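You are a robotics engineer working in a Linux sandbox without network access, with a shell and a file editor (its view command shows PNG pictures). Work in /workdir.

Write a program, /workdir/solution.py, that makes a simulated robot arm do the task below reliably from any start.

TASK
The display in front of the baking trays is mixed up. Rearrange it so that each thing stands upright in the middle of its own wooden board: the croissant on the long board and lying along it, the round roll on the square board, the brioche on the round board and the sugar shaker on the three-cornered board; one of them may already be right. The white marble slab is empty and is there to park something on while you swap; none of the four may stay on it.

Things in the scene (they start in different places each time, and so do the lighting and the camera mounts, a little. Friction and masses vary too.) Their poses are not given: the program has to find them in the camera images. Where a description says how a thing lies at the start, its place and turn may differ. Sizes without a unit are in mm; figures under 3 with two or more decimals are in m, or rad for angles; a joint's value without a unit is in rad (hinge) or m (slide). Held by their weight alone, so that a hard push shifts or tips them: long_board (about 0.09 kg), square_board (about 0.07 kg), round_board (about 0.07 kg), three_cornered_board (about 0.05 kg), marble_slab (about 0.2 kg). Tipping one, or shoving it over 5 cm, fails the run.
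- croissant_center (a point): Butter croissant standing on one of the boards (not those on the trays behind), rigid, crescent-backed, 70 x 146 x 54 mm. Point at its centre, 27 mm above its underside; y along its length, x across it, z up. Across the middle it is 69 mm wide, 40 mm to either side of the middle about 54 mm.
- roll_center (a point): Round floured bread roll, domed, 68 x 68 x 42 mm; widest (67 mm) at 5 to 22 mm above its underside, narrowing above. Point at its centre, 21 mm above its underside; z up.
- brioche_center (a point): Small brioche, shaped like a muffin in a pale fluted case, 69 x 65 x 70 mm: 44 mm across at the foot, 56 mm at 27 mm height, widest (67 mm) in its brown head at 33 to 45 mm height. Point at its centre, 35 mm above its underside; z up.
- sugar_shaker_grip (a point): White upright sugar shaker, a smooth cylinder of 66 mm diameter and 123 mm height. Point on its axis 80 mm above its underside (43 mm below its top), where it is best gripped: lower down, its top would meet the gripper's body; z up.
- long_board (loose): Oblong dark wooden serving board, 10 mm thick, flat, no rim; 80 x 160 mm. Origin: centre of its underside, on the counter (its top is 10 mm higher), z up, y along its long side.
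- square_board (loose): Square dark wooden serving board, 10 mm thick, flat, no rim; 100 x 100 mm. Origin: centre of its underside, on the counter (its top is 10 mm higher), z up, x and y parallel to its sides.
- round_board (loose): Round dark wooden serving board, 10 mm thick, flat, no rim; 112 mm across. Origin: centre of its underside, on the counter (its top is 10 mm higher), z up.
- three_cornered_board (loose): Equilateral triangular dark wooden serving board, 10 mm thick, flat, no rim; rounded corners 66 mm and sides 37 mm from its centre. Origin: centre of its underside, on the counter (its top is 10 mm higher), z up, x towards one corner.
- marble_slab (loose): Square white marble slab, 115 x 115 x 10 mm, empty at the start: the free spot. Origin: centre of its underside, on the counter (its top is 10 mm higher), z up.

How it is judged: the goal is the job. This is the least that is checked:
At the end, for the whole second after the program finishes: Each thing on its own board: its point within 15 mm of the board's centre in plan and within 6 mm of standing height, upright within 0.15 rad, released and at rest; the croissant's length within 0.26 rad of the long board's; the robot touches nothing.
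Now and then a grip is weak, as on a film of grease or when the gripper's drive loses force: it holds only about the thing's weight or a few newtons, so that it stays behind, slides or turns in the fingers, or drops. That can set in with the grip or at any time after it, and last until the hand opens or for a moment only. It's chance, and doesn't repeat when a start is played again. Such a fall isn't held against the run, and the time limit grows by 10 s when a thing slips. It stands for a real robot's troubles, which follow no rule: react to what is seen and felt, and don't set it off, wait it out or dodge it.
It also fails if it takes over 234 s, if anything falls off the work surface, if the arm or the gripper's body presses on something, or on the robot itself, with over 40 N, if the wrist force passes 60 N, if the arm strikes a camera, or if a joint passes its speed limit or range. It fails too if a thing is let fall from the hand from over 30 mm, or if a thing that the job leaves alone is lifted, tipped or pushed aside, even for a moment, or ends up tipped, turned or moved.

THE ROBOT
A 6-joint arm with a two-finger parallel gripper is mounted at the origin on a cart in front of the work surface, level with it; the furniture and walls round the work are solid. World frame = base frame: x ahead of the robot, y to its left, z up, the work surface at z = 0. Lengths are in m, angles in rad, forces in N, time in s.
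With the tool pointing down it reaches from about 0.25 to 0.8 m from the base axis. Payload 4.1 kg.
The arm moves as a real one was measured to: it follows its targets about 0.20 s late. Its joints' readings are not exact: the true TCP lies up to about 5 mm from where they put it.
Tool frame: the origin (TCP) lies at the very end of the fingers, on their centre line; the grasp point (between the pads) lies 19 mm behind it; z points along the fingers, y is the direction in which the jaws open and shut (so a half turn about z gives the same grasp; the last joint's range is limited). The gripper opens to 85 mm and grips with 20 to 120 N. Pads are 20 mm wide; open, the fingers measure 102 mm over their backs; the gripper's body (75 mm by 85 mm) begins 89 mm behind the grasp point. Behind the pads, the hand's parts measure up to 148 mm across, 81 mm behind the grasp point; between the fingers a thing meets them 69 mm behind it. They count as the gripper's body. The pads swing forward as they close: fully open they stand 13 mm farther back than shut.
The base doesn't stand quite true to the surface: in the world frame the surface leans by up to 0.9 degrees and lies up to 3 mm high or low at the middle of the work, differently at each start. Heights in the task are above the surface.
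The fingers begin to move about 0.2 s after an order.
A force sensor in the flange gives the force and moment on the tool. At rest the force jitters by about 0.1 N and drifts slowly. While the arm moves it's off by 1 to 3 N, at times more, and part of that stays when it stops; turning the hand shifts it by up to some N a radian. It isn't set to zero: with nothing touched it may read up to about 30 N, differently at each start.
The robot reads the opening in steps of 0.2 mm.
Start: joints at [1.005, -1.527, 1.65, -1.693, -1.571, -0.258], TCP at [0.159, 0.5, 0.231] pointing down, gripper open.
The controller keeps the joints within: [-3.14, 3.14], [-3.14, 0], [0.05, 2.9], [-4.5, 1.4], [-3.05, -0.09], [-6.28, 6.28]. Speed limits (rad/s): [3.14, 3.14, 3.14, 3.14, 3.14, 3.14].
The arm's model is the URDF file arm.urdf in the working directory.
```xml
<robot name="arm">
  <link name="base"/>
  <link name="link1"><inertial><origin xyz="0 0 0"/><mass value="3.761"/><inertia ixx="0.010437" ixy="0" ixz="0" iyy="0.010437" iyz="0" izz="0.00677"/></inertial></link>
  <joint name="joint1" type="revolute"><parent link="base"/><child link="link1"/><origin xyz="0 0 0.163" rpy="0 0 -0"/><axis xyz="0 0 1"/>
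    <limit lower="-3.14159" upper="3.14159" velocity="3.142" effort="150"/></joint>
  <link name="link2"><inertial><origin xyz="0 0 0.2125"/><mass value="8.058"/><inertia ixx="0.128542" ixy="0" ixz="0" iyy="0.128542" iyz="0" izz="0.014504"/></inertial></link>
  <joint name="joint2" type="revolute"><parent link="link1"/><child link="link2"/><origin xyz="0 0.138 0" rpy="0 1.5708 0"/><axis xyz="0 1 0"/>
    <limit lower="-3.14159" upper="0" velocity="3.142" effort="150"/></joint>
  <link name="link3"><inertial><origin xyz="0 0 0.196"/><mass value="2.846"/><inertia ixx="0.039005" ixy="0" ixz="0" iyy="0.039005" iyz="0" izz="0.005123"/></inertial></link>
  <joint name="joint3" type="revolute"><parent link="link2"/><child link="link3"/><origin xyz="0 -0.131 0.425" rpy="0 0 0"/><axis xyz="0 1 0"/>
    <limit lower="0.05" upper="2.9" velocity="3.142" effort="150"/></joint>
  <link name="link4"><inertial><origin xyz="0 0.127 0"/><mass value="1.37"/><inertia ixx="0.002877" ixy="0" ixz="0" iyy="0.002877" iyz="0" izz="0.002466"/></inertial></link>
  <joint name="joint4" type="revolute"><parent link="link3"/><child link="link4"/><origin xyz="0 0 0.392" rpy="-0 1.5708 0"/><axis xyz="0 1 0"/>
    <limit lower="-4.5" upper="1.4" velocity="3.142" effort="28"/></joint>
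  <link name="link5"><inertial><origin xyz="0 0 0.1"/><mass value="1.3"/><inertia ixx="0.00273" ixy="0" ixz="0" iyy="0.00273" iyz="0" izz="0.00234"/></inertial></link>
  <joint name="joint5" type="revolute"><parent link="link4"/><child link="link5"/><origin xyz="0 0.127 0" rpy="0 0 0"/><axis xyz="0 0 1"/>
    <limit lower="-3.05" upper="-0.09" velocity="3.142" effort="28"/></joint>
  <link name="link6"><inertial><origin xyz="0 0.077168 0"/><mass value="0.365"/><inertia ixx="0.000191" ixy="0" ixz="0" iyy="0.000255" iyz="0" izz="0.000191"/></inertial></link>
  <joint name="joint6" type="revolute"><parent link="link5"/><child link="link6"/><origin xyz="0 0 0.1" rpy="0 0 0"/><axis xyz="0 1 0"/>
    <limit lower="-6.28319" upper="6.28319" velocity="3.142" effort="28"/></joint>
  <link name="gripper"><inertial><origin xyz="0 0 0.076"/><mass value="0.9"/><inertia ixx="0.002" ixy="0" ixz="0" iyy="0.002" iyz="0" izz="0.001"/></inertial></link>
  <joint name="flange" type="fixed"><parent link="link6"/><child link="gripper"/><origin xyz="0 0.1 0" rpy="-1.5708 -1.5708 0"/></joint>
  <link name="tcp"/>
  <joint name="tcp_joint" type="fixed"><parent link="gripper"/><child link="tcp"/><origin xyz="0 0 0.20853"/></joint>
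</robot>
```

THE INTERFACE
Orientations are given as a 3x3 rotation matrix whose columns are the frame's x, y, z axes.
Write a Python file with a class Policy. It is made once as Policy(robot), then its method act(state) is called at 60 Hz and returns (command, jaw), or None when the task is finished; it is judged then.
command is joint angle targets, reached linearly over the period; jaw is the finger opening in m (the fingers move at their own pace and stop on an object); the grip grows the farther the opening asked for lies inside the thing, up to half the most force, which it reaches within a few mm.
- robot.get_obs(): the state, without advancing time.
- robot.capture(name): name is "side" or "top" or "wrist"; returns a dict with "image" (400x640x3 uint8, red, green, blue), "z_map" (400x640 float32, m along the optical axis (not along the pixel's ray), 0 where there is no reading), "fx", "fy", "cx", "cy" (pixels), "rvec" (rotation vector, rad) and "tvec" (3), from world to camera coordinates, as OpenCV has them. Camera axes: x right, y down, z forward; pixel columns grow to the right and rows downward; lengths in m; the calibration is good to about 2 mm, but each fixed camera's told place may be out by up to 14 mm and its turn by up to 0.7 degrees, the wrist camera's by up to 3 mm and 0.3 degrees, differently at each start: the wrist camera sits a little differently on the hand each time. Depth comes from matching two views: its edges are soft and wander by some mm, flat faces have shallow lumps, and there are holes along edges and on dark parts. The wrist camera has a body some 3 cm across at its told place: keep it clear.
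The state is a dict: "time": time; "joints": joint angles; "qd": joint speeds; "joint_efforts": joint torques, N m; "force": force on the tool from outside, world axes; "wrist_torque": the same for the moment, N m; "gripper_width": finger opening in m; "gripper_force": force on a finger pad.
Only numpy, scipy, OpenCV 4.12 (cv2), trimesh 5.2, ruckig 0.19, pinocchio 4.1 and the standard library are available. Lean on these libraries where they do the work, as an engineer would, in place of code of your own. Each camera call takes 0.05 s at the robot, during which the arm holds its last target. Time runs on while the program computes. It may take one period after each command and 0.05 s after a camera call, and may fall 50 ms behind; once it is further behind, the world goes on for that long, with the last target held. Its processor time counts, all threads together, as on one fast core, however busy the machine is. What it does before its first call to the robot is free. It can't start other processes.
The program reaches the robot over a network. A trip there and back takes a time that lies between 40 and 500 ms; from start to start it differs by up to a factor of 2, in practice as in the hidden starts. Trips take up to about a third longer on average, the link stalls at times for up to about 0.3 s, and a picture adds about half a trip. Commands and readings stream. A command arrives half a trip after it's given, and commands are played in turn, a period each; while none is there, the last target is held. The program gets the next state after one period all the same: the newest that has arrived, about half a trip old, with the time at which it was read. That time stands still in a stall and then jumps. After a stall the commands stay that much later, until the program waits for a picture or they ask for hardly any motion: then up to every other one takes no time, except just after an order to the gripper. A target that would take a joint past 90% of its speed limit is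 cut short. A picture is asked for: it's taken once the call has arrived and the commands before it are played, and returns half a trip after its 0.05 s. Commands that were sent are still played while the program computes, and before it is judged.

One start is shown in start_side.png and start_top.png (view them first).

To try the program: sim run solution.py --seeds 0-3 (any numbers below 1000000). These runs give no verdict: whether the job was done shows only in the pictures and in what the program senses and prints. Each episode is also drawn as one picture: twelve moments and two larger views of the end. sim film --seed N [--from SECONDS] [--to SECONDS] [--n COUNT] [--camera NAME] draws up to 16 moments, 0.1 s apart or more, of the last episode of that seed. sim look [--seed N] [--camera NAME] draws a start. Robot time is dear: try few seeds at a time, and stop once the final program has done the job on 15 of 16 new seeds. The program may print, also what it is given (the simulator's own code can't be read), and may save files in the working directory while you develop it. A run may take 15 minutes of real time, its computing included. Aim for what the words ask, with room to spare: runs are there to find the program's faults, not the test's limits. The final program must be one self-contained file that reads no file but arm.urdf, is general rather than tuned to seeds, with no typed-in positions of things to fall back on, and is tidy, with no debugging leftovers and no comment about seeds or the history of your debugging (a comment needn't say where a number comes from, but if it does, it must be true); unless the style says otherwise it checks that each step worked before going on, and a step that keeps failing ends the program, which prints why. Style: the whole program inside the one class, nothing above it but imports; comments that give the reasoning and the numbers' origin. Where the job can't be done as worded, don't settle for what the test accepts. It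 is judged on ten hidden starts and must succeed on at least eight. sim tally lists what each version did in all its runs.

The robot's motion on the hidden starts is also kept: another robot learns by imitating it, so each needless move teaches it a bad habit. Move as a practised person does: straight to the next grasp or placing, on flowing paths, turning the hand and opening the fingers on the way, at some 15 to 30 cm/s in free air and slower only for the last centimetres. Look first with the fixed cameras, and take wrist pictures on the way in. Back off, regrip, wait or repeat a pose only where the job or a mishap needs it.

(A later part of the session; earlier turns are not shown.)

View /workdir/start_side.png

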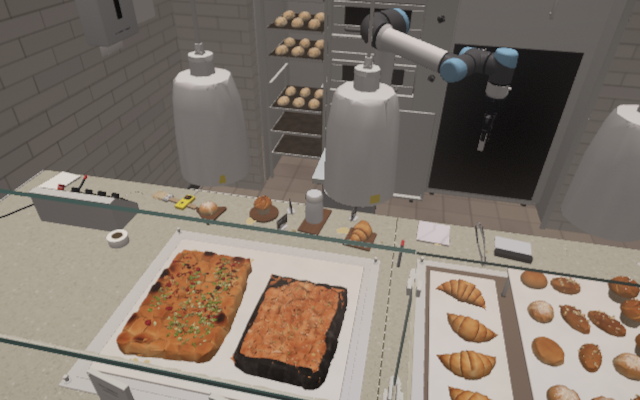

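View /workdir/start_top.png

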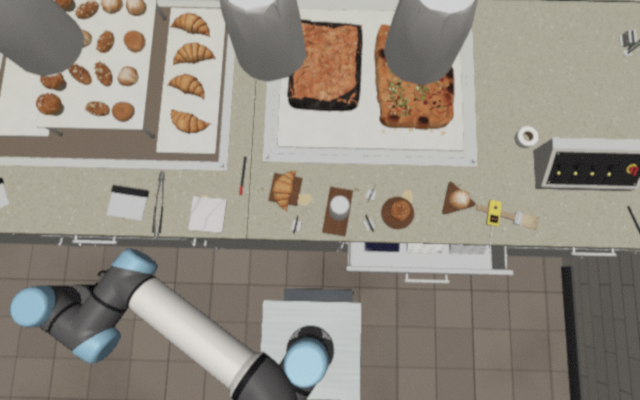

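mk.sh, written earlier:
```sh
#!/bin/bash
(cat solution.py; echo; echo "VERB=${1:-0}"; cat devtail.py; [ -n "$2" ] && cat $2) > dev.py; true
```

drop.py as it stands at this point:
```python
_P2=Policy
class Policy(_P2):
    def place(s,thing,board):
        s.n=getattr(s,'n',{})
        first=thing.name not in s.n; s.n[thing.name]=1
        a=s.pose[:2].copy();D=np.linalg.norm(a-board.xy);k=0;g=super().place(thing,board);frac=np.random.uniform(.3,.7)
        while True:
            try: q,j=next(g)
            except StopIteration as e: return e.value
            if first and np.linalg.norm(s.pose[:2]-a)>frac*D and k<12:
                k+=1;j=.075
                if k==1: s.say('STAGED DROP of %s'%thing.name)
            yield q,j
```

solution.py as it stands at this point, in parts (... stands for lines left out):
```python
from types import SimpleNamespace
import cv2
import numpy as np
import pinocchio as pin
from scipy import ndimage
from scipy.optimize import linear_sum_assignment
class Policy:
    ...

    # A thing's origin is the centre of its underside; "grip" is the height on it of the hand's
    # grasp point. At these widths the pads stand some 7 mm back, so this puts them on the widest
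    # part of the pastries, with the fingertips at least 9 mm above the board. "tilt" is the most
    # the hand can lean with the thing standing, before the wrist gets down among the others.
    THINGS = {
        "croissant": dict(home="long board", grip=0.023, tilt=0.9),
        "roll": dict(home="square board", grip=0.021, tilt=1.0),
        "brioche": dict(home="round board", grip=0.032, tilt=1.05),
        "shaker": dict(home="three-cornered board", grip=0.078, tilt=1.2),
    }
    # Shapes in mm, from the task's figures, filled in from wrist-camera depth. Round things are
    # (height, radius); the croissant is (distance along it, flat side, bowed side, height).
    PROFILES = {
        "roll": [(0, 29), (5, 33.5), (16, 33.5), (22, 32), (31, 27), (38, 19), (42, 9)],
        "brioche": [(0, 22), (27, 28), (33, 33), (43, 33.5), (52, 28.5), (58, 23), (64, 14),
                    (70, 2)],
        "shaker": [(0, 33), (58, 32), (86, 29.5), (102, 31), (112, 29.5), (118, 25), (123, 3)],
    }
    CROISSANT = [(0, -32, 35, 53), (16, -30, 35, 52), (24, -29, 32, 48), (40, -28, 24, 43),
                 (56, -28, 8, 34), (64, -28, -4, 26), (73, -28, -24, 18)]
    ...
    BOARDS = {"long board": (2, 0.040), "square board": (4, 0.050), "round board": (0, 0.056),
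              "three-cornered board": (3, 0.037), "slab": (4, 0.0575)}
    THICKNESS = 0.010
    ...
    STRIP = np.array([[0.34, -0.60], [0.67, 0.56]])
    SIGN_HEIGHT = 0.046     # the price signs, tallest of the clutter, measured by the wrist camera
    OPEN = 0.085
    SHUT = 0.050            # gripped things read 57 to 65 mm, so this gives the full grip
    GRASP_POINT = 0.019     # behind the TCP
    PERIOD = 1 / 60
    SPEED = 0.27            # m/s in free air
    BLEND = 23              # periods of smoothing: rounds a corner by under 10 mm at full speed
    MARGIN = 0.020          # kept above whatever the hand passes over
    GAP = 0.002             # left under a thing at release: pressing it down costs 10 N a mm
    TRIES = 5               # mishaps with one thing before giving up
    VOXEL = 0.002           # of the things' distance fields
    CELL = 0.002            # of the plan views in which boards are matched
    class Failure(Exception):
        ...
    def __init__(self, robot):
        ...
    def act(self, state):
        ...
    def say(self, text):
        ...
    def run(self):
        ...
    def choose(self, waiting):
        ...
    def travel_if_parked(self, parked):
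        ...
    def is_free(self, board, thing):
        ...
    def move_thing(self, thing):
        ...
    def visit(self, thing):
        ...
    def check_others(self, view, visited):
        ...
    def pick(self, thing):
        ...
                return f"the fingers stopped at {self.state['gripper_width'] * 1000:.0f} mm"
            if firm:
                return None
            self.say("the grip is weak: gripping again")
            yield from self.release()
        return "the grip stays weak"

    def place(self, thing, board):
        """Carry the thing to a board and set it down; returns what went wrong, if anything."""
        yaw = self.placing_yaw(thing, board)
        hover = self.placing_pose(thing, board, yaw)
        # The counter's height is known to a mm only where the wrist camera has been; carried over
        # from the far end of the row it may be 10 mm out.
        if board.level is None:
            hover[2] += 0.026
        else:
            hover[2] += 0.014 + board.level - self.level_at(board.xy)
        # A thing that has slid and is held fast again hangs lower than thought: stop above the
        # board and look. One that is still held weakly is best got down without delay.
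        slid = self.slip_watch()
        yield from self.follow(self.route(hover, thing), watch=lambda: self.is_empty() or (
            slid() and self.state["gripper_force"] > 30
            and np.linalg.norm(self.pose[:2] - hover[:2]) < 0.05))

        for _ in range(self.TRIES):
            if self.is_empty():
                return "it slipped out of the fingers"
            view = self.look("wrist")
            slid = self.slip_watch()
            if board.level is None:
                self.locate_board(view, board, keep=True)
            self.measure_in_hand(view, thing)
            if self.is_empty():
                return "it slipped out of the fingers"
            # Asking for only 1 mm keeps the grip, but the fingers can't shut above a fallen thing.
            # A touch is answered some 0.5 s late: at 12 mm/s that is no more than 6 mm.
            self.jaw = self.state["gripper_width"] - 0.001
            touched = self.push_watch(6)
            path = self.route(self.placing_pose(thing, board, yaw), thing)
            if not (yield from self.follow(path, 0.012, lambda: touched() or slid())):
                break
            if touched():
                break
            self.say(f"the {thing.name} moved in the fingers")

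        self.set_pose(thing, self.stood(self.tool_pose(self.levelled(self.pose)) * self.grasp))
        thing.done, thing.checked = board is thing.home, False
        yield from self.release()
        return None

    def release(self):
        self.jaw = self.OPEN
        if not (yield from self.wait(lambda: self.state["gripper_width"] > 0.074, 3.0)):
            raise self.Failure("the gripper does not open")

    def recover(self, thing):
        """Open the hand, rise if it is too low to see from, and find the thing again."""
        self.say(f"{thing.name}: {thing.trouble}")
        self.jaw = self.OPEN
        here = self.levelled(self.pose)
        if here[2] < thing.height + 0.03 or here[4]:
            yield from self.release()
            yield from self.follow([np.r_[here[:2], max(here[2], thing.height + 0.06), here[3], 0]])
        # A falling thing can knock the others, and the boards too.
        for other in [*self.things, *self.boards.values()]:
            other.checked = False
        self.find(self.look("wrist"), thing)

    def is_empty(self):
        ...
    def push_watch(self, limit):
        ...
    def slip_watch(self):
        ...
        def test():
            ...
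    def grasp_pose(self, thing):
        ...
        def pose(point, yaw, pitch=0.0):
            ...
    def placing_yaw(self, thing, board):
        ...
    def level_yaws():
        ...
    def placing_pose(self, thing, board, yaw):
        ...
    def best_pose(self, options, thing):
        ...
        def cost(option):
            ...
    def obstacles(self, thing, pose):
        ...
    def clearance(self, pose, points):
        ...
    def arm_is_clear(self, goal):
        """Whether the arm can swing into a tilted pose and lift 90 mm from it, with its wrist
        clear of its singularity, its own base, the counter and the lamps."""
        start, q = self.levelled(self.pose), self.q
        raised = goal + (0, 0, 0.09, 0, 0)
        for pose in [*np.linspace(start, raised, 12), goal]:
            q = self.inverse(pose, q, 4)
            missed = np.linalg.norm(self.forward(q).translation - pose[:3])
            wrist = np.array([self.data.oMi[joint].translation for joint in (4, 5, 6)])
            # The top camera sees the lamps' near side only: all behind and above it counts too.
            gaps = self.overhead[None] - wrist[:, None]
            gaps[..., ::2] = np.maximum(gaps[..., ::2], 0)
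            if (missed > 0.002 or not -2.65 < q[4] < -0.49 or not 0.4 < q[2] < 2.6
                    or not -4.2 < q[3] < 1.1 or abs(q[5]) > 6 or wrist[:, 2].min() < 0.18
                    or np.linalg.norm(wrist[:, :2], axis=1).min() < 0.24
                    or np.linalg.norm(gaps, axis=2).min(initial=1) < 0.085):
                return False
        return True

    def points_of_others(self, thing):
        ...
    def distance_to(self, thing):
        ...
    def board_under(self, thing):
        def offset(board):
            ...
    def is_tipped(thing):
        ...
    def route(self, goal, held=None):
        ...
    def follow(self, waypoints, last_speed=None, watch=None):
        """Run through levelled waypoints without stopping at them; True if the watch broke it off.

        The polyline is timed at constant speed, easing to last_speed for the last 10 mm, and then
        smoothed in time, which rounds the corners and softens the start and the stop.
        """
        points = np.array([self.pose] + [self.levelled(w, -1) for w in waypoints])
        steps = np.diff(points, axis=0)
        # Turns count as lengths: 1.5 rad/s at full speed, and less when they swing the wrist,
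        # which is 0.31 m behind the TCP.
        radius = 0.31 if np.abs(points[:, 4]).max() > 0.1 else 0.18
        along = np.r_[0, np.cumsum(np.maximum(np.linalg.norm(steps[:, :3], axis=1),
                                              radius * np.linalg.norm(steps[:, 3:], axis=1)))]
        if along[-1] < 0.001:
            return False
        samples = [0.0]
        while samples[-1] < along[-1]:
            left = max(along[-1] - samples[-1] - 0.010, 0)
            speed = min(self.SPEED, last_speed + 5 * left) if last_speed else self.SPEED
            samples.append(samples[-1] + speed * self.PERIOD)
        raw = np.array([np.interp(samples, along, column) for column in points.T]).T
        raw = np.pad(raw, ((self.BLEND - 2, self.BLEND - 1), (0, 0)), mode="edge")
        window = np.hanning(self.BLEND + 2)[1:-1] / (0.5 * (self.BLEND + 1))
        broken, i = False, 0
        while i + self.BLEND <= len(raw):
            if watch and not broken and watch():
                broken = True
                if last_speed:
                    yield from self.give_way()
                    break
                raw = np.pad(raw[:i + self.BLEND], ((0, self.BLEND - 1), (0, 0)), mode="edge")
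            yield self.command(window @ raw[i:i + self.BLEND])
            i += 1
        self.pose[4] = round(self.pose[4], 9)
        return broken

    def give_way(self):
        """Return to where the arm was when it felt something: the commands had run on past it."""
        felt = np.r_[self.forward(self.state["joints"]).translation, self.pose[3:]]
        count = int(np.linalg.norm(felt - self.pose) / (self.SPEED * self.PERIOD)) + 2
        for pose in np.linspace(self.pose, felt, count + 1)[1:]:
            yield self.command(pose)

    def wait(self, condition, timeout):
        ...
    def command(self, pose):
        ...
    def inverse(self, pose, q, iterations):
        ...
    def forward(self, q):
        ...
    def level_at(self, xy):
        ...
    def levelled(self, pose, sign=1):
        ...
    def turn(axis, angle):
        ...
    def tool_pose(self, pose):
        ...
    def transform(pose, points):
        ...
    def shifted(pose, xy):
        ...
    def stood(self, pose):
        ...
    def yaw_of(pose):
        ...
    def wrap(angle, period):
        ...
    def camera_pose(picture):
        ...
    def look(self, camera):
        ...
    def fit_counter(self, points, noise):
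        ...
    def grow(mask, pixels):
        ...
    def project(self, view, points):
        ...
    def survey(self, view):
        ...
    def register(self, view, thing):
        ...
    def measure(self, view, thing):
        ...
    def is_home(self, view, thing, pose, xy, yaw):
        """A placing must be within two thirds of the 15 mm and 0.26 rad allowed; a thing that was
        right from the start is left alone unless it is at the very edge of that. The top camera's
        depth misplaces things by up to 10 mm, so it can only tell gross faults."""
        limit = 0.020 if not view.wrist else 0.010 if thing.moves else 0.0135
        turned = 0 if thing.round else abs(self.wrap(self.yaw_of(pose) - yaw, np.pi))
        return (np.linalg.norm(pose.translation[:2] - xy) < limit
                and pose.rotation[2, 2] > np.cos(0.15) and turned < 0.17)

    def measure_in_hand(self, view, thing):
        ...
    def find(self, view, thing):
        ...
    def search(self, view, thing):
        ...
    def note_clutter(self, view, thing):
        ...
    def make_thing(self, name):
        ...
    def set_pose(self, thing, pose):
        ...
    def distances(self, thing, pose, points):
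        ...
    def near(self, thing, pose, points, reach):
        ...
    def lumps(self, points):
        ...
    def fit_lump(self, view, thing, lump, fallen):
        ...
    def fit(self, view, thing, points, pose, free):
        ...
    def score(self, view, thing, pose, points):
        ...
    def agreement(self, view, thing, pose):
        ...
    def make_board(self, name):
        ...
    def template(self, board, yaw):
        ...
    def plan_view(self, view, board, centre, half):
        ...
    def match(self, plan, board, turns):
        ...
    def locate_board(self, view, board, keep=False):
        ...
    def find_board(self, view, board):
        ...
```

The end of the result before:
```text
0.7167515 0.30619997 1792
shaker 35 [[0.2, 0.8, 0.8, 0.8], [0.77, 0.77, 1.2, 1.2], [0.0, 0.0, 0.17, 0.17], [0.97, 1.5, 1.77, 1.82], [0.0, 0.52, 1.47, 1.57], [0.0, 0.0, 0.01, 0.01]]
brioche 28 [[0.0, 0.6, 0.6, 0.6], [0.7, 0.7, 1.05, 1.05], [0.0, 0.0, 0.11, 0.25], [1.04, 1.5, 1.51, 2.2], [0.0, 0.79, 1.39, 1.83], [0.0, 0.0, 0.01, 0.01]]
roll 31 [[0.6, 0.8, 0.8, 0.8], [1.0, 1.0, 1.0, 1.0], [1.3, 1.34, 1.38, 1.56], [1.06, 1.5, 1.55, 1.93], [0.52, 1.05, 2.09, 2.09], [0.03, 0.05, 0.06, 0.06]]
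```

```bash
cd /workdir; sed -i 's/wrist\[:, 2\].min() < 0.18/wrist[:, 2].min() < 0.172/; s/grip=0.021, tilt=1.0)/grip=0.021, tilt=1.05)/' solution.py
sed -i "s/first=thing.name not in s.n;/first=thing.name not in s.n and thing.name in ('shaker','brioche');/; s/uniform(.3,.7)/uniform(.05,.6)/" drop.py
./mk.sh 1 drop.py; sim run dev.py --seeds 13-16 > out.txt; grep -v -e 'stands on' -e 'True.*lean 0.00' out.txt
```

```text
seed 13: stopped at 41.67 s: the force at the wrist passed 60 N (41.67 s, 0.64 s of it while the program computed)
  peaks (forces smoothed over 0.04 s; joint_speed as a share of its limit): {'wrist_N': 60.25, 'joint_speed': 0.43}
  printed:
      5.9 s  the brioche is 4 mm from its board's centre
      5.9 s  shaker to the slab
      5.9 s     grasp [ 0.459 -0.374  0.069  0.     0.   ] clr 0.060
      8.6 s  STAGED DROP of shaker
     10.0 s  shaker: it slipped out of the fingers
     12.0 s  found the shaker, leaning 1.6 rad
     14.2 s     measure shaker W True 0.96 d=0.00 z=0.0332 moved [3.2 1.3 0.1] dyaw -0.05 lean 1.59
     14.8 s  the brioche is 22 mm from its board's centre
     15.5 s  shaker to the slab
     15.5 s     grasp [ 0.577 -0.166  0.019  1.081 -0.8  ] clr 0.028
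     22.2 s     inhand 0.97 d=[-1.4  2.8  2.8] rot=[0. 0. 0.] w=0.0578 f=64 z=0.030
     28.5 s  croissant to the long board
     28.5 s     grasp [ 0.51   0.129  0.014 -0.372  0.   ] clr 0.073
     33.5 s     inhand 0.85 d=[-0.3  2.8  1.8] rot=[-0.  0. -0.] w=0.0639 f=66 z=0.014
     37.4 s  the croissant is 3 mm from its board's centre
     37.4 s  brioche to the round board
     37.4 s     grasp [ 0.424 -0.248  0.023  0.     0.   ] clr 0.040
     39.4 s  STAGED DROP of brioche
     40.5 s     inhand 0.9 d=[0.1 1.1 9.2] rot=[-0. -0. -0.] w=0.0583 f=60 z=0.007
seed 14: ran (58.08 s, 0.62 s of it while the program computed)
  peaks (forces smoothed over 0.04 s; joint_speed as a share of its limit): {'wrist_N': 21.79, 'joint_speed': 0.44}
  printed:
      4.8 s  roll to the slab
      4.8 s     grasp [ 0.425 -0.271  0.012  0.     0.   ] clr 0.046
      9.6 s     inhand 0.86 d=[-0.   0.9  0.2] rot=[-0. -0. -0.] w=0.0603 f=65 z=0.031
     10.3 s     give way at [0.461 0.129 0.023 0.    0.   ]
     10.4 s  the roll moved in the fingers
     10.8 s     inhand 0.86 d=[ 0.6 -0.2  3.3] rot=[-0. -0. -0.] w=0.0603 f=60 z=0.018
     15.2 s  the brioche is 13 mm from its board's centre
     15.2 s  shaker to the three-cornered board
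     15.2 s     grasp [ 0.484 -0.098  0.069  0.     0.   ] clr 0.086
     17.3 s  STAGED DROP of shaker
     18.2 s  shaker: it slipped out of the fingers
     19.8 s  found the shaker, leaning 1.5 rad
     21.6 s     measure shaker W True 0.92 d=0.00 z=0.0318 moved [ 1.8 -0.7 -0.1] dyaw 0.02 lean 1.45
     22.1 s  the brioche is 9 mm from its board's centre
     22.1 s  shaker to the three-cornered board
     22.1 s     grasp [ 0.48  -0.274  0.026  1.413  0.6  ] clr 0.015
     27.9 s     inhand 0.96 d=[0.6 1.4 1.1] rot=[ 0.  0. -0.] w=0.0573 f=64 z=0.013
     32.3 s  the shaker is 6 mm from its board's centre
     32.8 s  croissant to the long board
     32.8 s     grasp [ 0.527 -0.455  0.014 -0.165  0.   ] clr 0.041
     36.9 s     inhand 0.78 d=[ 2.  -0.4  3.5] rot=[-0.    0.   -0.14] w=0.0632 f=71 z=0.063
     41.1 s  the croissant is 5 mm from its board's centre
     41.1 s  roll to the square board
     41.1 s     grasp [0.46  0.128 0.012 0.    0.   ] clr 0.073
     46.2 s     inhand 0.86 d=[-0.2  0.5  1.2] rot=[-0. -0. -0.] w=0.0603 f=65 z=0.015
     50.9 s  the roll is 3 mm from its board's centre
     50.9 s  croissant to the long board
     50.9 s     grasp [ 0.483 -0.102  0.014  0.385  0.   ] clr 0.072
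     53.5 s     inhand 0.84 d=[-0.3  2.1  1.6] rot=[-0.    0.    0.02] w=0.0642 f=66 z=0.014
     56.6 s  the croissant is 2 mm from its board's centre
     56.6 s  all four stand on their own boards
    tag 222806146
seed 15: ran (11.97 s, 0.38 s of it while the program computed)
  peaks (forces smoothed over 0.04 s; joint_speed as a share of its limit): {'wrist_N': 15.05, 'joint_speed': 0.19}
  printed:
      3.8 s  shaker to the slab
      3.8 s     grasp [0.474 0.363 0.069 0.    0.   ] clr 0.112
      6.0 s  STAGED DROP of shaker
      7.0 s  shaker: it slipped out of the fingers
     10.4 s  stopped: the shaker is not to be found on the counter
    tag 222806010
seed 16: stopped at 17.35 s: the force at the wrist passed 60 N (17.35 s, 0.33 s of it while the program computed)
  peaks (forces smoothed over 0.04 s; joint_speed as a share of its limit): {'wrist_N': 62.53, 'joint_speed': 0.22}
  printed:
      4.8 s  the brioche is 12 mm from its board's centre
      4.8 s  roll to the slab
      4.8 s     grasp [ 0.497 -0.014  0.012  0.     0.   ] clr 0.058
      8.8 s     inhand 0.87 d=[1.5 2.9 1.3] rot=[0. 0. 0.] w=0.0608 f=65 z=0.027
     13.2 s  shaker to the three-cornered board
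     13.2 s     grasp [0.46  0.304 0.069 0.    0.   ] clr 0.095
     15.9 s  STAGED DROP of shaker
seed 13 drawn, picture: /workdir/pics/film_55_13.png
seed 14 drawn, picture: /workdir/pics/film_55_14.png
seed 15 drawn, picture: /workdir/pics/film_55_15.png
seed 16 drawn, picture: /workdir/pics/film_55_16.png
4 run
```

```bash
cd /workdir; sim film --seed 13 --from 39.4 --to 41.7 --n 12 --camera wrist; sim film --seed 16 --from 15.9 --to 17.4 --n 12 --camera side;sim film --seed 16 --from 15.9 --to 17.4 --n 12 --camera wrist;  sim film --seed 15 --from 6.4 --to 11 --n 12 --camera top; grep -A60 'seed 14: ran' out.txt | grep -E '^ +(4|5)[0-9]\.'
```

```text
picture: /workdir/pics/part_3_13.png
picture: /workdir/pics/part_4_16.png
picture: /workdir/pics/part_5_16.png
picture: /workdir/pics/part_6_15.png
     41.1 s     measure roll W True 0.87 d=0.00 z=0.0100 moved [1.  2.2 0. ] dyaw 0.00 lean 0.00 off [ 0.2 -1.2] yaw 1.17
     41.1 s  the croissant is 5 mm from its board's centre
     41.1 s     measure croissant W True 0.8 d=0.24 z=0.0100 moved [ 1.7 -5.2  0. ] dyaw 0.00 lean 0.00 off [ 1.7 -5.2] yaw 0.14
     41.1 s  roll to the square board
     41.1 s     grasp [0.46  0.128 0.012 0.    0.   ] clr 0.073
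     46.2 s     inhand 0.86 d=[-0.2  0.5  1.2] rot=[-0. -0. -0.] w=0.0603 f=65 z=0.015
     50.5 s     measure croissant W True 0.8 d=0.01 z=0.0100 moved [-1.8  5.8  0. ] dyaw 0.03 lean 0.00 off [-0.9 -0.9] yaw 0.18
     50.9 s  the roll is 3 mm from its board's centre
     50.9 s     measure roll T True 0.86 d=0.34 z=0.0100 moved [0.2 3.2 0. ] dyaw -0.00 lean 0.00 off [0.2 3.2] yaw 0.72
     50.9 s  croissant to the long board
     50.9 s     grasp [ 0.483 -0.102  0.014  0.385  0.   ] clr 0.072
     53.5 s     inhand 0.84 d=[-0.3  2.1  1.6] rot=[-0.    0.    0.02] w=0.0642 f=66 z=0.014
     56.6 s  the croissant is 2 mm from its board's centre
     56.6 s     measure croissant W True 0.85 d=0.00 z=0.0100 moved [ 0.4 -1.9  0. ] dyaw -0.02 lean 0.00 off [ 0.9 -1.9] yaw -0.04
     56.6 s  all four stand on their own boards
```

View /workdir/pics/part_3_13.png

View /workdir/pics/part_5_16.png

View /workdir/pics/part_6_15.png

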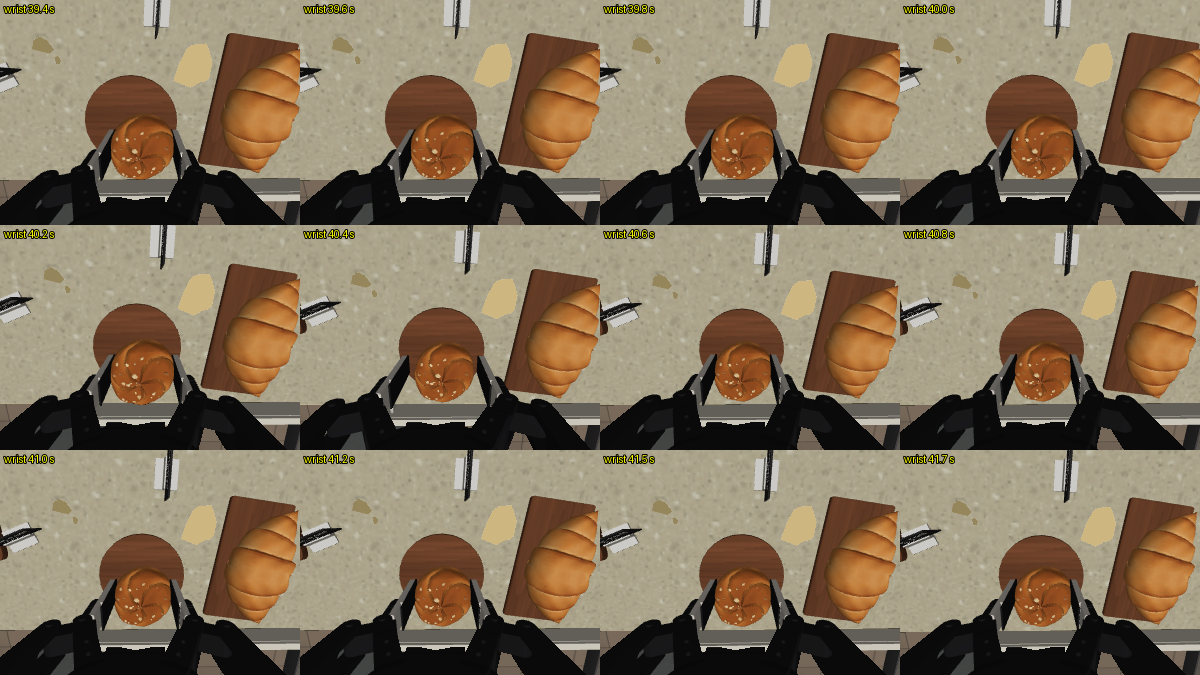

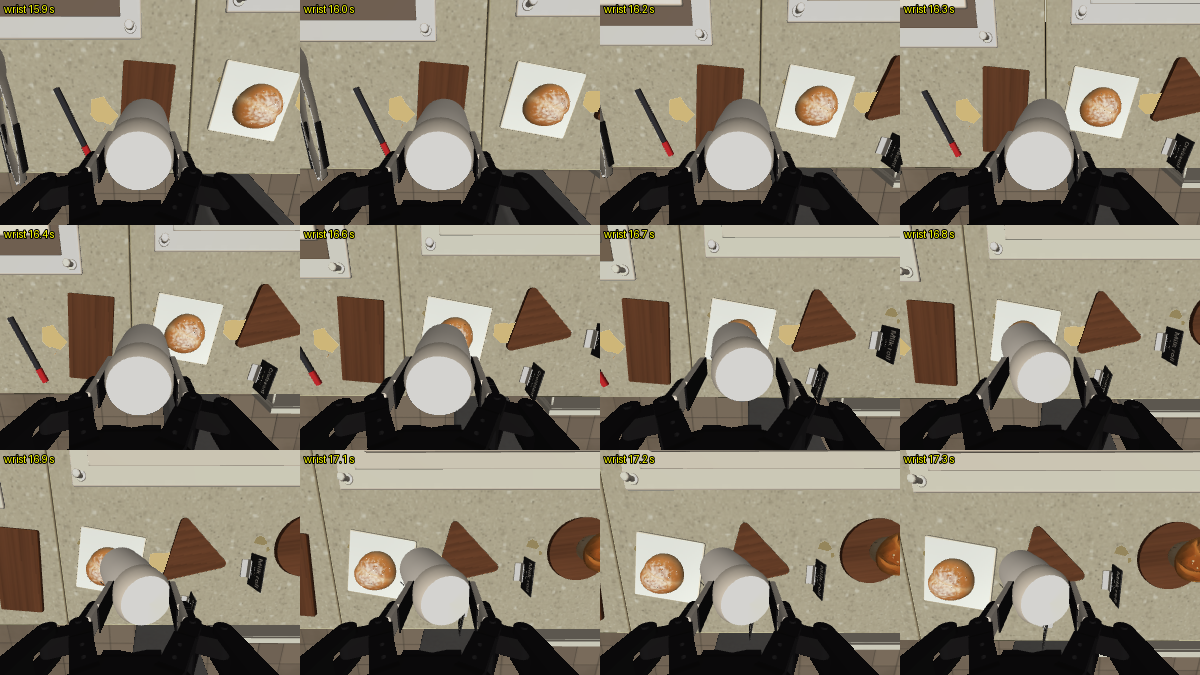

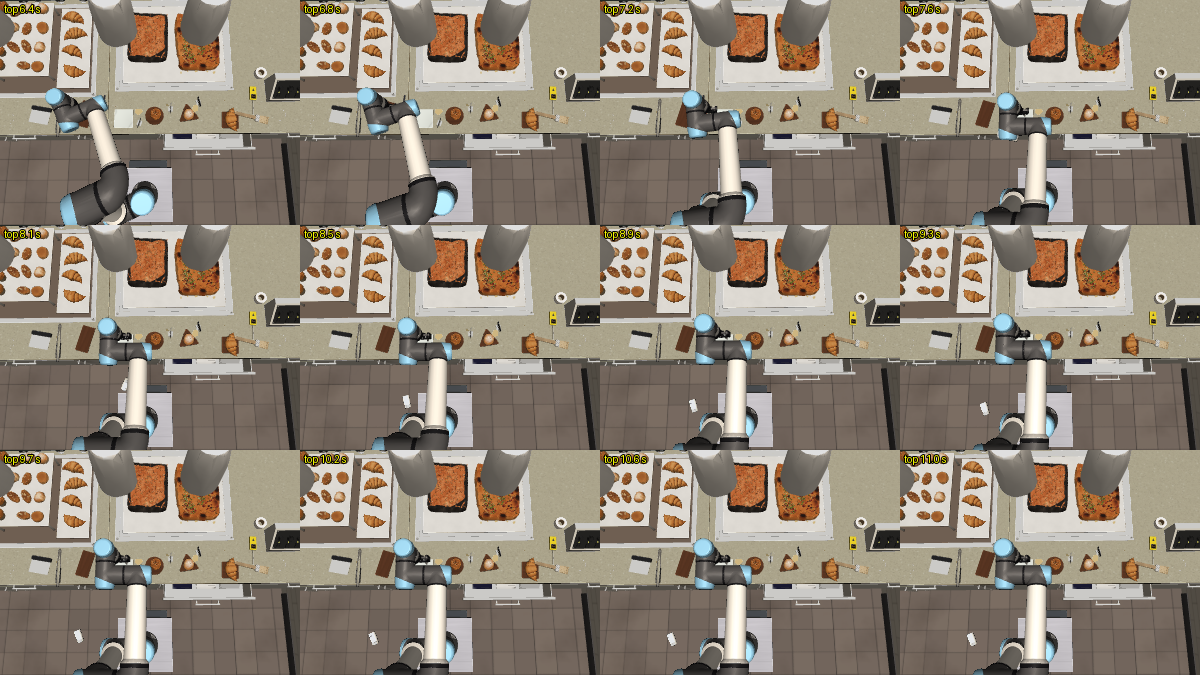

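```bash
cd /workdir; python3 - <<'E'
s=open('solution.py').read()
def rep(a,b):
    global s
    assert a in s,a
    s=s.replace(a,b)
i=s.index("    def place(");j=s.index("    def release(")
s=s[:i]+'''    def place(self, thing, board):
        """Carry the thing to a board and set it down; returns what went wrong, if anything.

        A thing that has slid and is held fast again hangs lower than thought, so the arm stops
        and looks before going on. One that is still held weakly is best got down without delay.
        """
        # 3 mm keeps the full grip, but the fingers can't shut above a thing that drops out.
        self.jaw = self.state["gripper_width"] - 0.003
        far = True
        for tries_left in reversed(range(self.TRIES)):
            def slip_watch():
                moved = self.slip_watch()
                return lambda: self.is_empty() or (
                    moved() and tries_left and self.state["gripper_force"] > 30)

            if far:
                yaw = self.placing_yaw(thing, board)
                hover = self.placing_pose(thing, board, yaw)
                # The counter's height is well known only where the wrist camera has been; carried
                # over from the far end of the row, it may be 10 mm out.
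                known = board.level is not None
                hover[2] += 0.014 + (board.level - self.level_at(board.xy) if known else 0.012)
                yield from self.follow(self.route(hover, thing), watch=slip_watch())
            if self.is_empty():
                break
            slipped = slip_watch()
            view = self.look("wrist")
            if board.level is None:
                self.locate_board(view, board, keep=True)
            self.measure_in_hand(view, thing)
            goal = self.placing_pose(thing, board,
                                     yaw if thing.round else self.placing_yaw(thing, board))
            far = np.linalg.norm(goal[:2] - self.pose[:2]) > 0.03
            if not ((far and tries_left) or slipped()):
                # A touch is answered some 0.5 s late: at 12 mm/s that is no more than 6 mm.
                touched = self.push_watch(6)
                broken = yield from self.follow(self.route(goal, thing), 0.012,
                                                lambda: touched() or slipped())
                if not broken or touched():
                    pose = self.tool_pose(self.levelled(self.pose)) * self.grasp
                    self.set_pose(thing, self.stood(pose))
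                    thing.done, thing.checked = board is thing.home, False
                    yield from self.release()
                    return None
            if self.is_empty():
                break
            self.say(f"the {thing.name} moved in the fingers")
        return "it slipped out of the fingers"

'''+s[j:]
i=s.index("        raw = np.pad(raw, ((self.BLEND - 2");j=s.index("    def give_way(")
s=s[:i]+'''        raw = np.pad(raw, ((self.BLEND - 2, self.BLEND - 1), (0, 0)), mode="edge")
        window = np.hanning(self.BLEND + 2)[1:-1] / (0.5 * (self.BLEND + 1))
        path = np.lib.stride_tricks.sliding_window_view(raw, self.BLEND, axis=0) @ window
        for i, pose in enumerate(path):
            if watch and watch():
                yield from self.give_way() if last_speed else self.brake(path[max(i - 1, 0):])
                return True
            yield self.command(pose)
        return False

    def brake(self, path):
        """Come to rest along a path in 8 periods: 16 mm from full speed."""
        for index in np.cumsum(np.linspace(1, 0, 9)[1:]):
            yield self.command(np.array([np.interp(index, np.arange(len(path)), column)
                                         for column in path.T]))

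'''+s[j:]
rep("or here[4]:","or abs(here[4]) > 0.05:")
rep("0.010 if thing.moves else 0.0135","0.010 if thing.moves else 0.014")
open('solution.py','w').write(s)
E
./mk.sh 1 drop.py; sim run dev.py --seeds 16-19 > out.txt; grep -v -e 'stands on' -e 'True.*lean 0.00' out.txt
```

```text
seed 16: ran (54.9 s, 0.69 s of it while the program computed)
  peaks (forces smoothed over 0.04 s; joint_speed as a share of its limit): {'wrist_N': 25.17, 'joint_speed': 0.37}
  printed:
      4.8 s  the brioche is 12 mm from its board's centre
      4.8 s  roll to the slab
      4.8 s     grasp [ 0.497 -0.013  0.012  0.     0.   ] clr 0.059
      7.8 s     inhand 0.9 d=[ 3.   2.7 -0.5] rot=[0. 0. 0.] w=0.0595 f=65 z=0.005
      7.8 s  the roll moved in the fingers
      9.7 s     inhand 0.87 d=[0.2 0.1 0.1] rot=[ 0. -0.  0.] w=0.0595 f=65 z=0.029
     14.1 s  shaker to the three-cornered board
     14.1 s     grasp [0.461 0.304 0.069 0.    0.   ] clr 0.095
     16.7 s  STAGED DROP of shaker
     17.8 s  shaker: it slipped out of the fingers
     20.0 s  found the shaker, leaning 0.0 rad
     22.4 s  the brioche is 12 mm from its board's centre
     22.4 s  shaker to the three-cornered board
     22.4 s     grasp [0.475 0.147 0.069 0.    0.   ] clr 0.021
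     26.4 s     inhand 0.91 d=[0.2 0.9 0.5] rot=[-0. -0.  0.] w=0.0595 f=65 z=0.027
     32.2 s     measure roll T False 0.0 d=0.55 z=0.0100 moved [0. 0. 0.] dyaw 0.00 lean 0.00 off [-1.4  3.6] yaw -1.31
     32.2 s  the roll is not as it was left
     32.2 s  found the roll, leaning 0.0 rad
     32.2 s  the shaker is 4 mm from its board's centre
     33.0 s  croissant to the long board
     33.0 s     grasp [ 0.516 -0.421  0.014 -0.012  0.   ] clr 0.060
     39.1 s     inhand 0.81 d=[-0.6 -1.   1.5] rot=[-0.    0.   -0.04] w=0.0639 f=66 z=0.014
     43.6 s     measure roll W True 0.86 d=0.00 z=0.0002 moved [-1.5  3.7  4.7] dyaw 0.00 lean 0.06
     44.3 s  the croissant is 1 mm from its board's centre
     44.3 s  roll to the square board
     44.3 s     grasp [ 0.48   0.041  0.007 -1.178  0.   ] clr 0.001
     49.8 s     inhand 0.85 d=[-0.5 -0.5  1.1] rot=[-0. -0. -0.] w=0.0586 f=63 z=0.015
     53.3 s  the roll is 4 mm from its board's centre
     53.3 s  all four stand on their own boards
    tag 222964285
seed 17: ran (71.33 s, 0.95 s of it while the program computed)
  peaks (forces smoothed over 0.04 s; joint_speed as a share of its limit): {'wrist_N': 39.12, 'joint_speed': 0.47}
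  printed:
      3.1 s  shaker to the slab
      3.1 s     grasp [0.461 0.441 0.069 0.    0.   ] clr 0.062
      6.1 s  STAGED DROP of shaker
      7.2 s     inhand 0.0 d=[0. 0. 0.] rot=[ 0. -0.  0.] w=0.0573 f=0 z=0.086
      7.2 s  shaker: it slipped out of the fingers
      7.8 s  found the shaker, leaning 1.4 rad
      9.2 s     measure shaker W True 0.85 d=0.04 z=0.0278 moved [-23.  -28.2   1.2] dyaw -0.22 lean 1.50
      9.7 s     measure brioche W False 0.02 d=0.11 z=0.0070 moved [0. 0. 0.] dyaw 0.00 lean 0.00 off [-5.6 -3.1] yaw -1.04
      9.7 s  the brioche is not as it was left
      9.7 s  found the brioche, leaning 1.4 rad
     10.8 s     measure shaker W True 0.86 d=0.00 z=0.0269 moved [ 1.2  1.5 -0.9] dyaw 0.06 lean 1.48
     10.8 s     measure brioche W True 0.71 d=0.10 z=0.0270 moved [ 3.7 -2.  -0.1] dyaw -0.00 lean 1.38
     10.8 s  shaker to the three-cornered board
     10.8 s     grasp [ 0.529  0.041  0.02  -0.699  0.8  ] clr 0.001
     16.6 s     inhand 0.85 d=[0.  0.7 1.1] rot=[-0.  0.  0.] w=0.0608 f=65 z=0.028
     21.9 s     measure brioche W True 0.74 d=0.00 z=0.0268 moved [-0.1  3.1 -0.1] dyaw 0.00 lean 1.38
     21.9 s  the shaker is 6 mm from its board's centre
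     22.5 s  brioche to the slab
     22.5 s     grasp [ 0.538 -0.045  0.017  0.917  0.6  ] clr -0.003
     25.5 s     inhand 0.68 d=[ 2.2  1.7 -1.2] rot=[ 0. -0. -0.] w=0.0590 f=73 z=-0.004
     25.5 s  the brioche moved in the fingers
     26.6 s  STAGED DROP of brioche
     27.8 s     inhand 0.0 d=[0. 0. 0.] rot=[-0. -0. -0.] w=0.0586 f=0 z=0.104
     27.8 s  brioche: it slipped out of the fingers
     29.4 s  found the brioche, leaning 1.3 rad
     31.1 s     measure brioche W True 0.94 d=0.00 z=0.0177 moved [-1.9  1.  -0.3] dyaw -0.01 lean 1.27
     31.6 s  the shaker is 9 mm from its board's centre
     31.6 s  brioche to the slab
     31.6 s     grasp [ 0.577 -0.199  0.012  1.821 -0.6  ] clr 0.033
     37.9 s     inhand 0.92 d=[1.4 1.5 2.8] rot=[ 0. -0.  0.] w=0.0622 f=65 z=0.025
     42.7 s  croissant to the long board
     42.7 s     grasp [ 0.523 -0.379  0.014  0.105  0.   ] clr 0.047
     46.6 s     inhand 0.84 d=[-1.3  0.6  4.6] rot=[-0.    0.   -0.12] w=0.0632 f=67 z=0.125
     46.6 s  the croissant moved in the fingers
     49.5 s     inhand 0.78 d=[ 0.3 -1.4 -0. ] rot=[-0.    0.    0.02] w=0.0632 f=67 z=0.016
     54.9 s  the croissant is 6 mm from its board's centre
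     54.9 s  roll to the square board
     54.9 s     grasp [ 0.457 -0.018  0.012  0.131  0.   ] clr 0.019
     59.2 s     inhand 0.88 d=[0.7 3.  1.6] rot=[-0.  0. -0.] w=0.0598 f=64 z=0.014
     62.9 s  the roll is 5 mm from its board's centre
     62.9 s  brioche to the round board
     62.9 s     grasp [ 0.484 -0.227  0.023  0.     0.   ] clr 0.053
     66.6 s     inhand 0.9 d=[-0.4  2.   2. ] rot=[-0. -0.  0.] w=0.0622 f=65 z=0.014
     69.8 s  the brioche is 2 mm from its board's centre
     69.8 s  all four stand on their own boards
    tag 222964398
seed 18: ran (60.7 s, 0.74 s of it while the program computed)
  peaks (forces smoothed over 0.04 s; joint_speed as a share of its limit): {'wrist_N': 23.82, 'joint_speed': 0.52}
  printed:
      4.2 s  roll to the slab
      4.2 s     grasp [0.448 0.214 0.012 0.    0.   ] clr 0.063
      8.4 s     inhand 0.87 d=[ 1.   0.4 -0.1] rot=[ 0. -0.  0.] w=0.0583 f=64 z=0.027
     14.2 s  brioche to the round board
     14.2 s     grasp [0.45  0.416 0.023 0.    0.   ] clr 0.045
     16.6 s  STAGED DROP of brioche
     18.0 s     inhand 0.0 d=[0. 0. 0.] rot=[ 0.  0. -0.] w=0.0576 f=0 z=0.025
     18.0 s  brioche: it slipped out of the fingers
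     20.1 s  found the brioche, leaning 2.6 rad
     21.7 s     measure brioche W True 0.92 d=0.00 z=0.0562 moved [ 4.3 -2.2 -2.1] dyaw 0.01 lean 2.49
     22.4 s  brioche to the round board
     22.4 s     grasp [0.513 0.361 0.015 0.587 0.6  ] clr 0.038
     25.8 s     inhand 0.91 d=[-0.  -0.2  1.1] rot=[-0.  0. -0.] w=0.0622 f=65 z=-0.005
     25.8 s  the brioche moved in the fingers
     29.2 s     inhand 0.9 d=[0.3 0.4 0.3] rot=[-0.  0. -0.] w=0.0622 f=65 z=0.012
     34.6 s     measure brioche T False 0.0 d=0.42 z=0.0100 moved [0. 0. 0.] dyaw 0.00 lean 0.00 off [0. 0.] yaw 1.47
     34.6 s  the brioche is not as it was left
     35.2 s  shaker to the three-cornered board
     35.2 s     grasp [ 0.461 -0.197  0.069  0.     0.   ] clr 0.056
     38.6 s  STAGED DROP of shaker
     39.7 s  shaker: it slipped out of the fingers
     41.6 s  found the shaker, leaning 1.6 rad
     44.0 s     measure shaker W True 0.87 d=0.01 z=0.0280 moved [ -9.1   4.2 -10.3] dyaw -2.48 lean 1.49
     44.6 s     measure brioche W False 0.0 d=0.20 z=0.0100 moved [0. 0. 0.] dyaw 0.00 lean 0.00 off [0. 0.] yaw 1.47
     44.6 s  the brioche is not as it was left
     45.7 s     measure shaker W True 0.9 d=0.00 z=0.0282 moved [3.6 0.8 0.2] dyaw 0.01 lean 1.50
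     46.3 s     measure brioche W False 0.0 d=0.19 z=0.0100 moved [0. 0. 0.] dyaw 0.00 lean 0.00 off [0. 0.] yaw 1.47
     47.0 s  shaker to the three-cornered board
     47.0 s     grasp [ 0.56   0.068  0.021  1.506 -0.8  ] clr 0.029
     53.6 s     inhand 0.83 d=[-3.8  1.4  2.4] rot=[ 0. -0.  0.] w=0.0610 f=65 z=0.014
     57.8 s     measure brioche W False 0.0 d=0.00 z=0.0100 moved [0. 0. 0.] dyaw 0.00 lean 0.00 off [0.8 4.9] yaw 1.47
     59.1 s  stopped: the brioche is not to be found on the counter
    tag 222964387
seed 19: ran (60.8 s, 0.68 s of it while the program computed)
  peaks (forces smoothed over 0.04 s; joint_speed as a share of its limit): {'wrist_N': 24.66, 'joint_speed': 0.49}
  printed:
      5.0 s  the brioche is 13 mm from its board's centre
      5.0 s  roll to the slab
      5.0 s     grasp [ 0.465 -0.086  0.012  0.     0.   ] clr 0.048
      9.2 s     inhand 0.83 d=[-0.6 -2.3 -0.3] rot=[-0.  0.  0.] w=0.0620 f=65 z=0.029
     15.5 s  shaker to the three-cornered board
     15.5 s     grasp [ 0.452 -0.414  0.069  0.     0.   ] clr 0.047
     18.5 s  STAGED DROP of shaker
     20.0 s     inhand 0.0 d=[0. 0. 0.] rot=[ 0. -0.  0.] w=0.0571 f=0 z=0.023
     20.0 s  shaker: it slipped out of the fingers
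     22.2 s  found the shaker, leaning 1.6 rad
     24.4 s     measure shaker W True 0.93 d=0.00 z=0.0426 moved [-0.1  0.5  0.1] dyaw 0.05 lean 1.60 off [ 28.1 -43.2] yaw -1.13
     25.1 s  the brioche is 10 mm from its board's centre
     25.1 s  shaker to the three-cornered board
     25.1 s     grasp [ 0.497 -0.063  0.027 -1.563  0.8  ] clr 0.051
     32.1 s     inhand 0.96 d=[ 2.4 -0.2  4.1] rot=[-0. -0.  0.] w=0.0581 f=64 z=0.009
     37.8 s  the shaker is 3 mm from its board's centre
     38.6 s  croissant to the long board
     38.6 s     grasp [0.48  0.413 0.014 0.179 0.   ] clr 0.049
     45.0 s     inhand 0.82 d=[ 0.4 -0.3  1.1] rot=[-0.    0.    0.02] w=0.0644 f=66 z=0.014
     51.2 s  the croissant is 3 mm from its board's centre
     51.2 s  roll to the square board
     51.2 s     grasp [0.504 0.111 0.012 0.    0.   ] clr 0.088
     55.6 s     inhand 0.86 d=[ 0.4 -2.7  0.7] rot=[-0.  0.  0.] w=0.0620 f=65 z=0.015
     59.2 s  the roll is 1 mm from its board's centre
     59.2 s  all four stand on their own boards
    tag 222964311
seed 16 drawn, picture: /workdir/pics/film_59_16.png
seed 17 drawn, picture: /workdir/pics/film_59_17.png
seed 18 drawn, picture: /workdir/pics/film_59_18.png
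seed 19 drawn, picture: /workdir/pics/film_59_19.png
4 run
```

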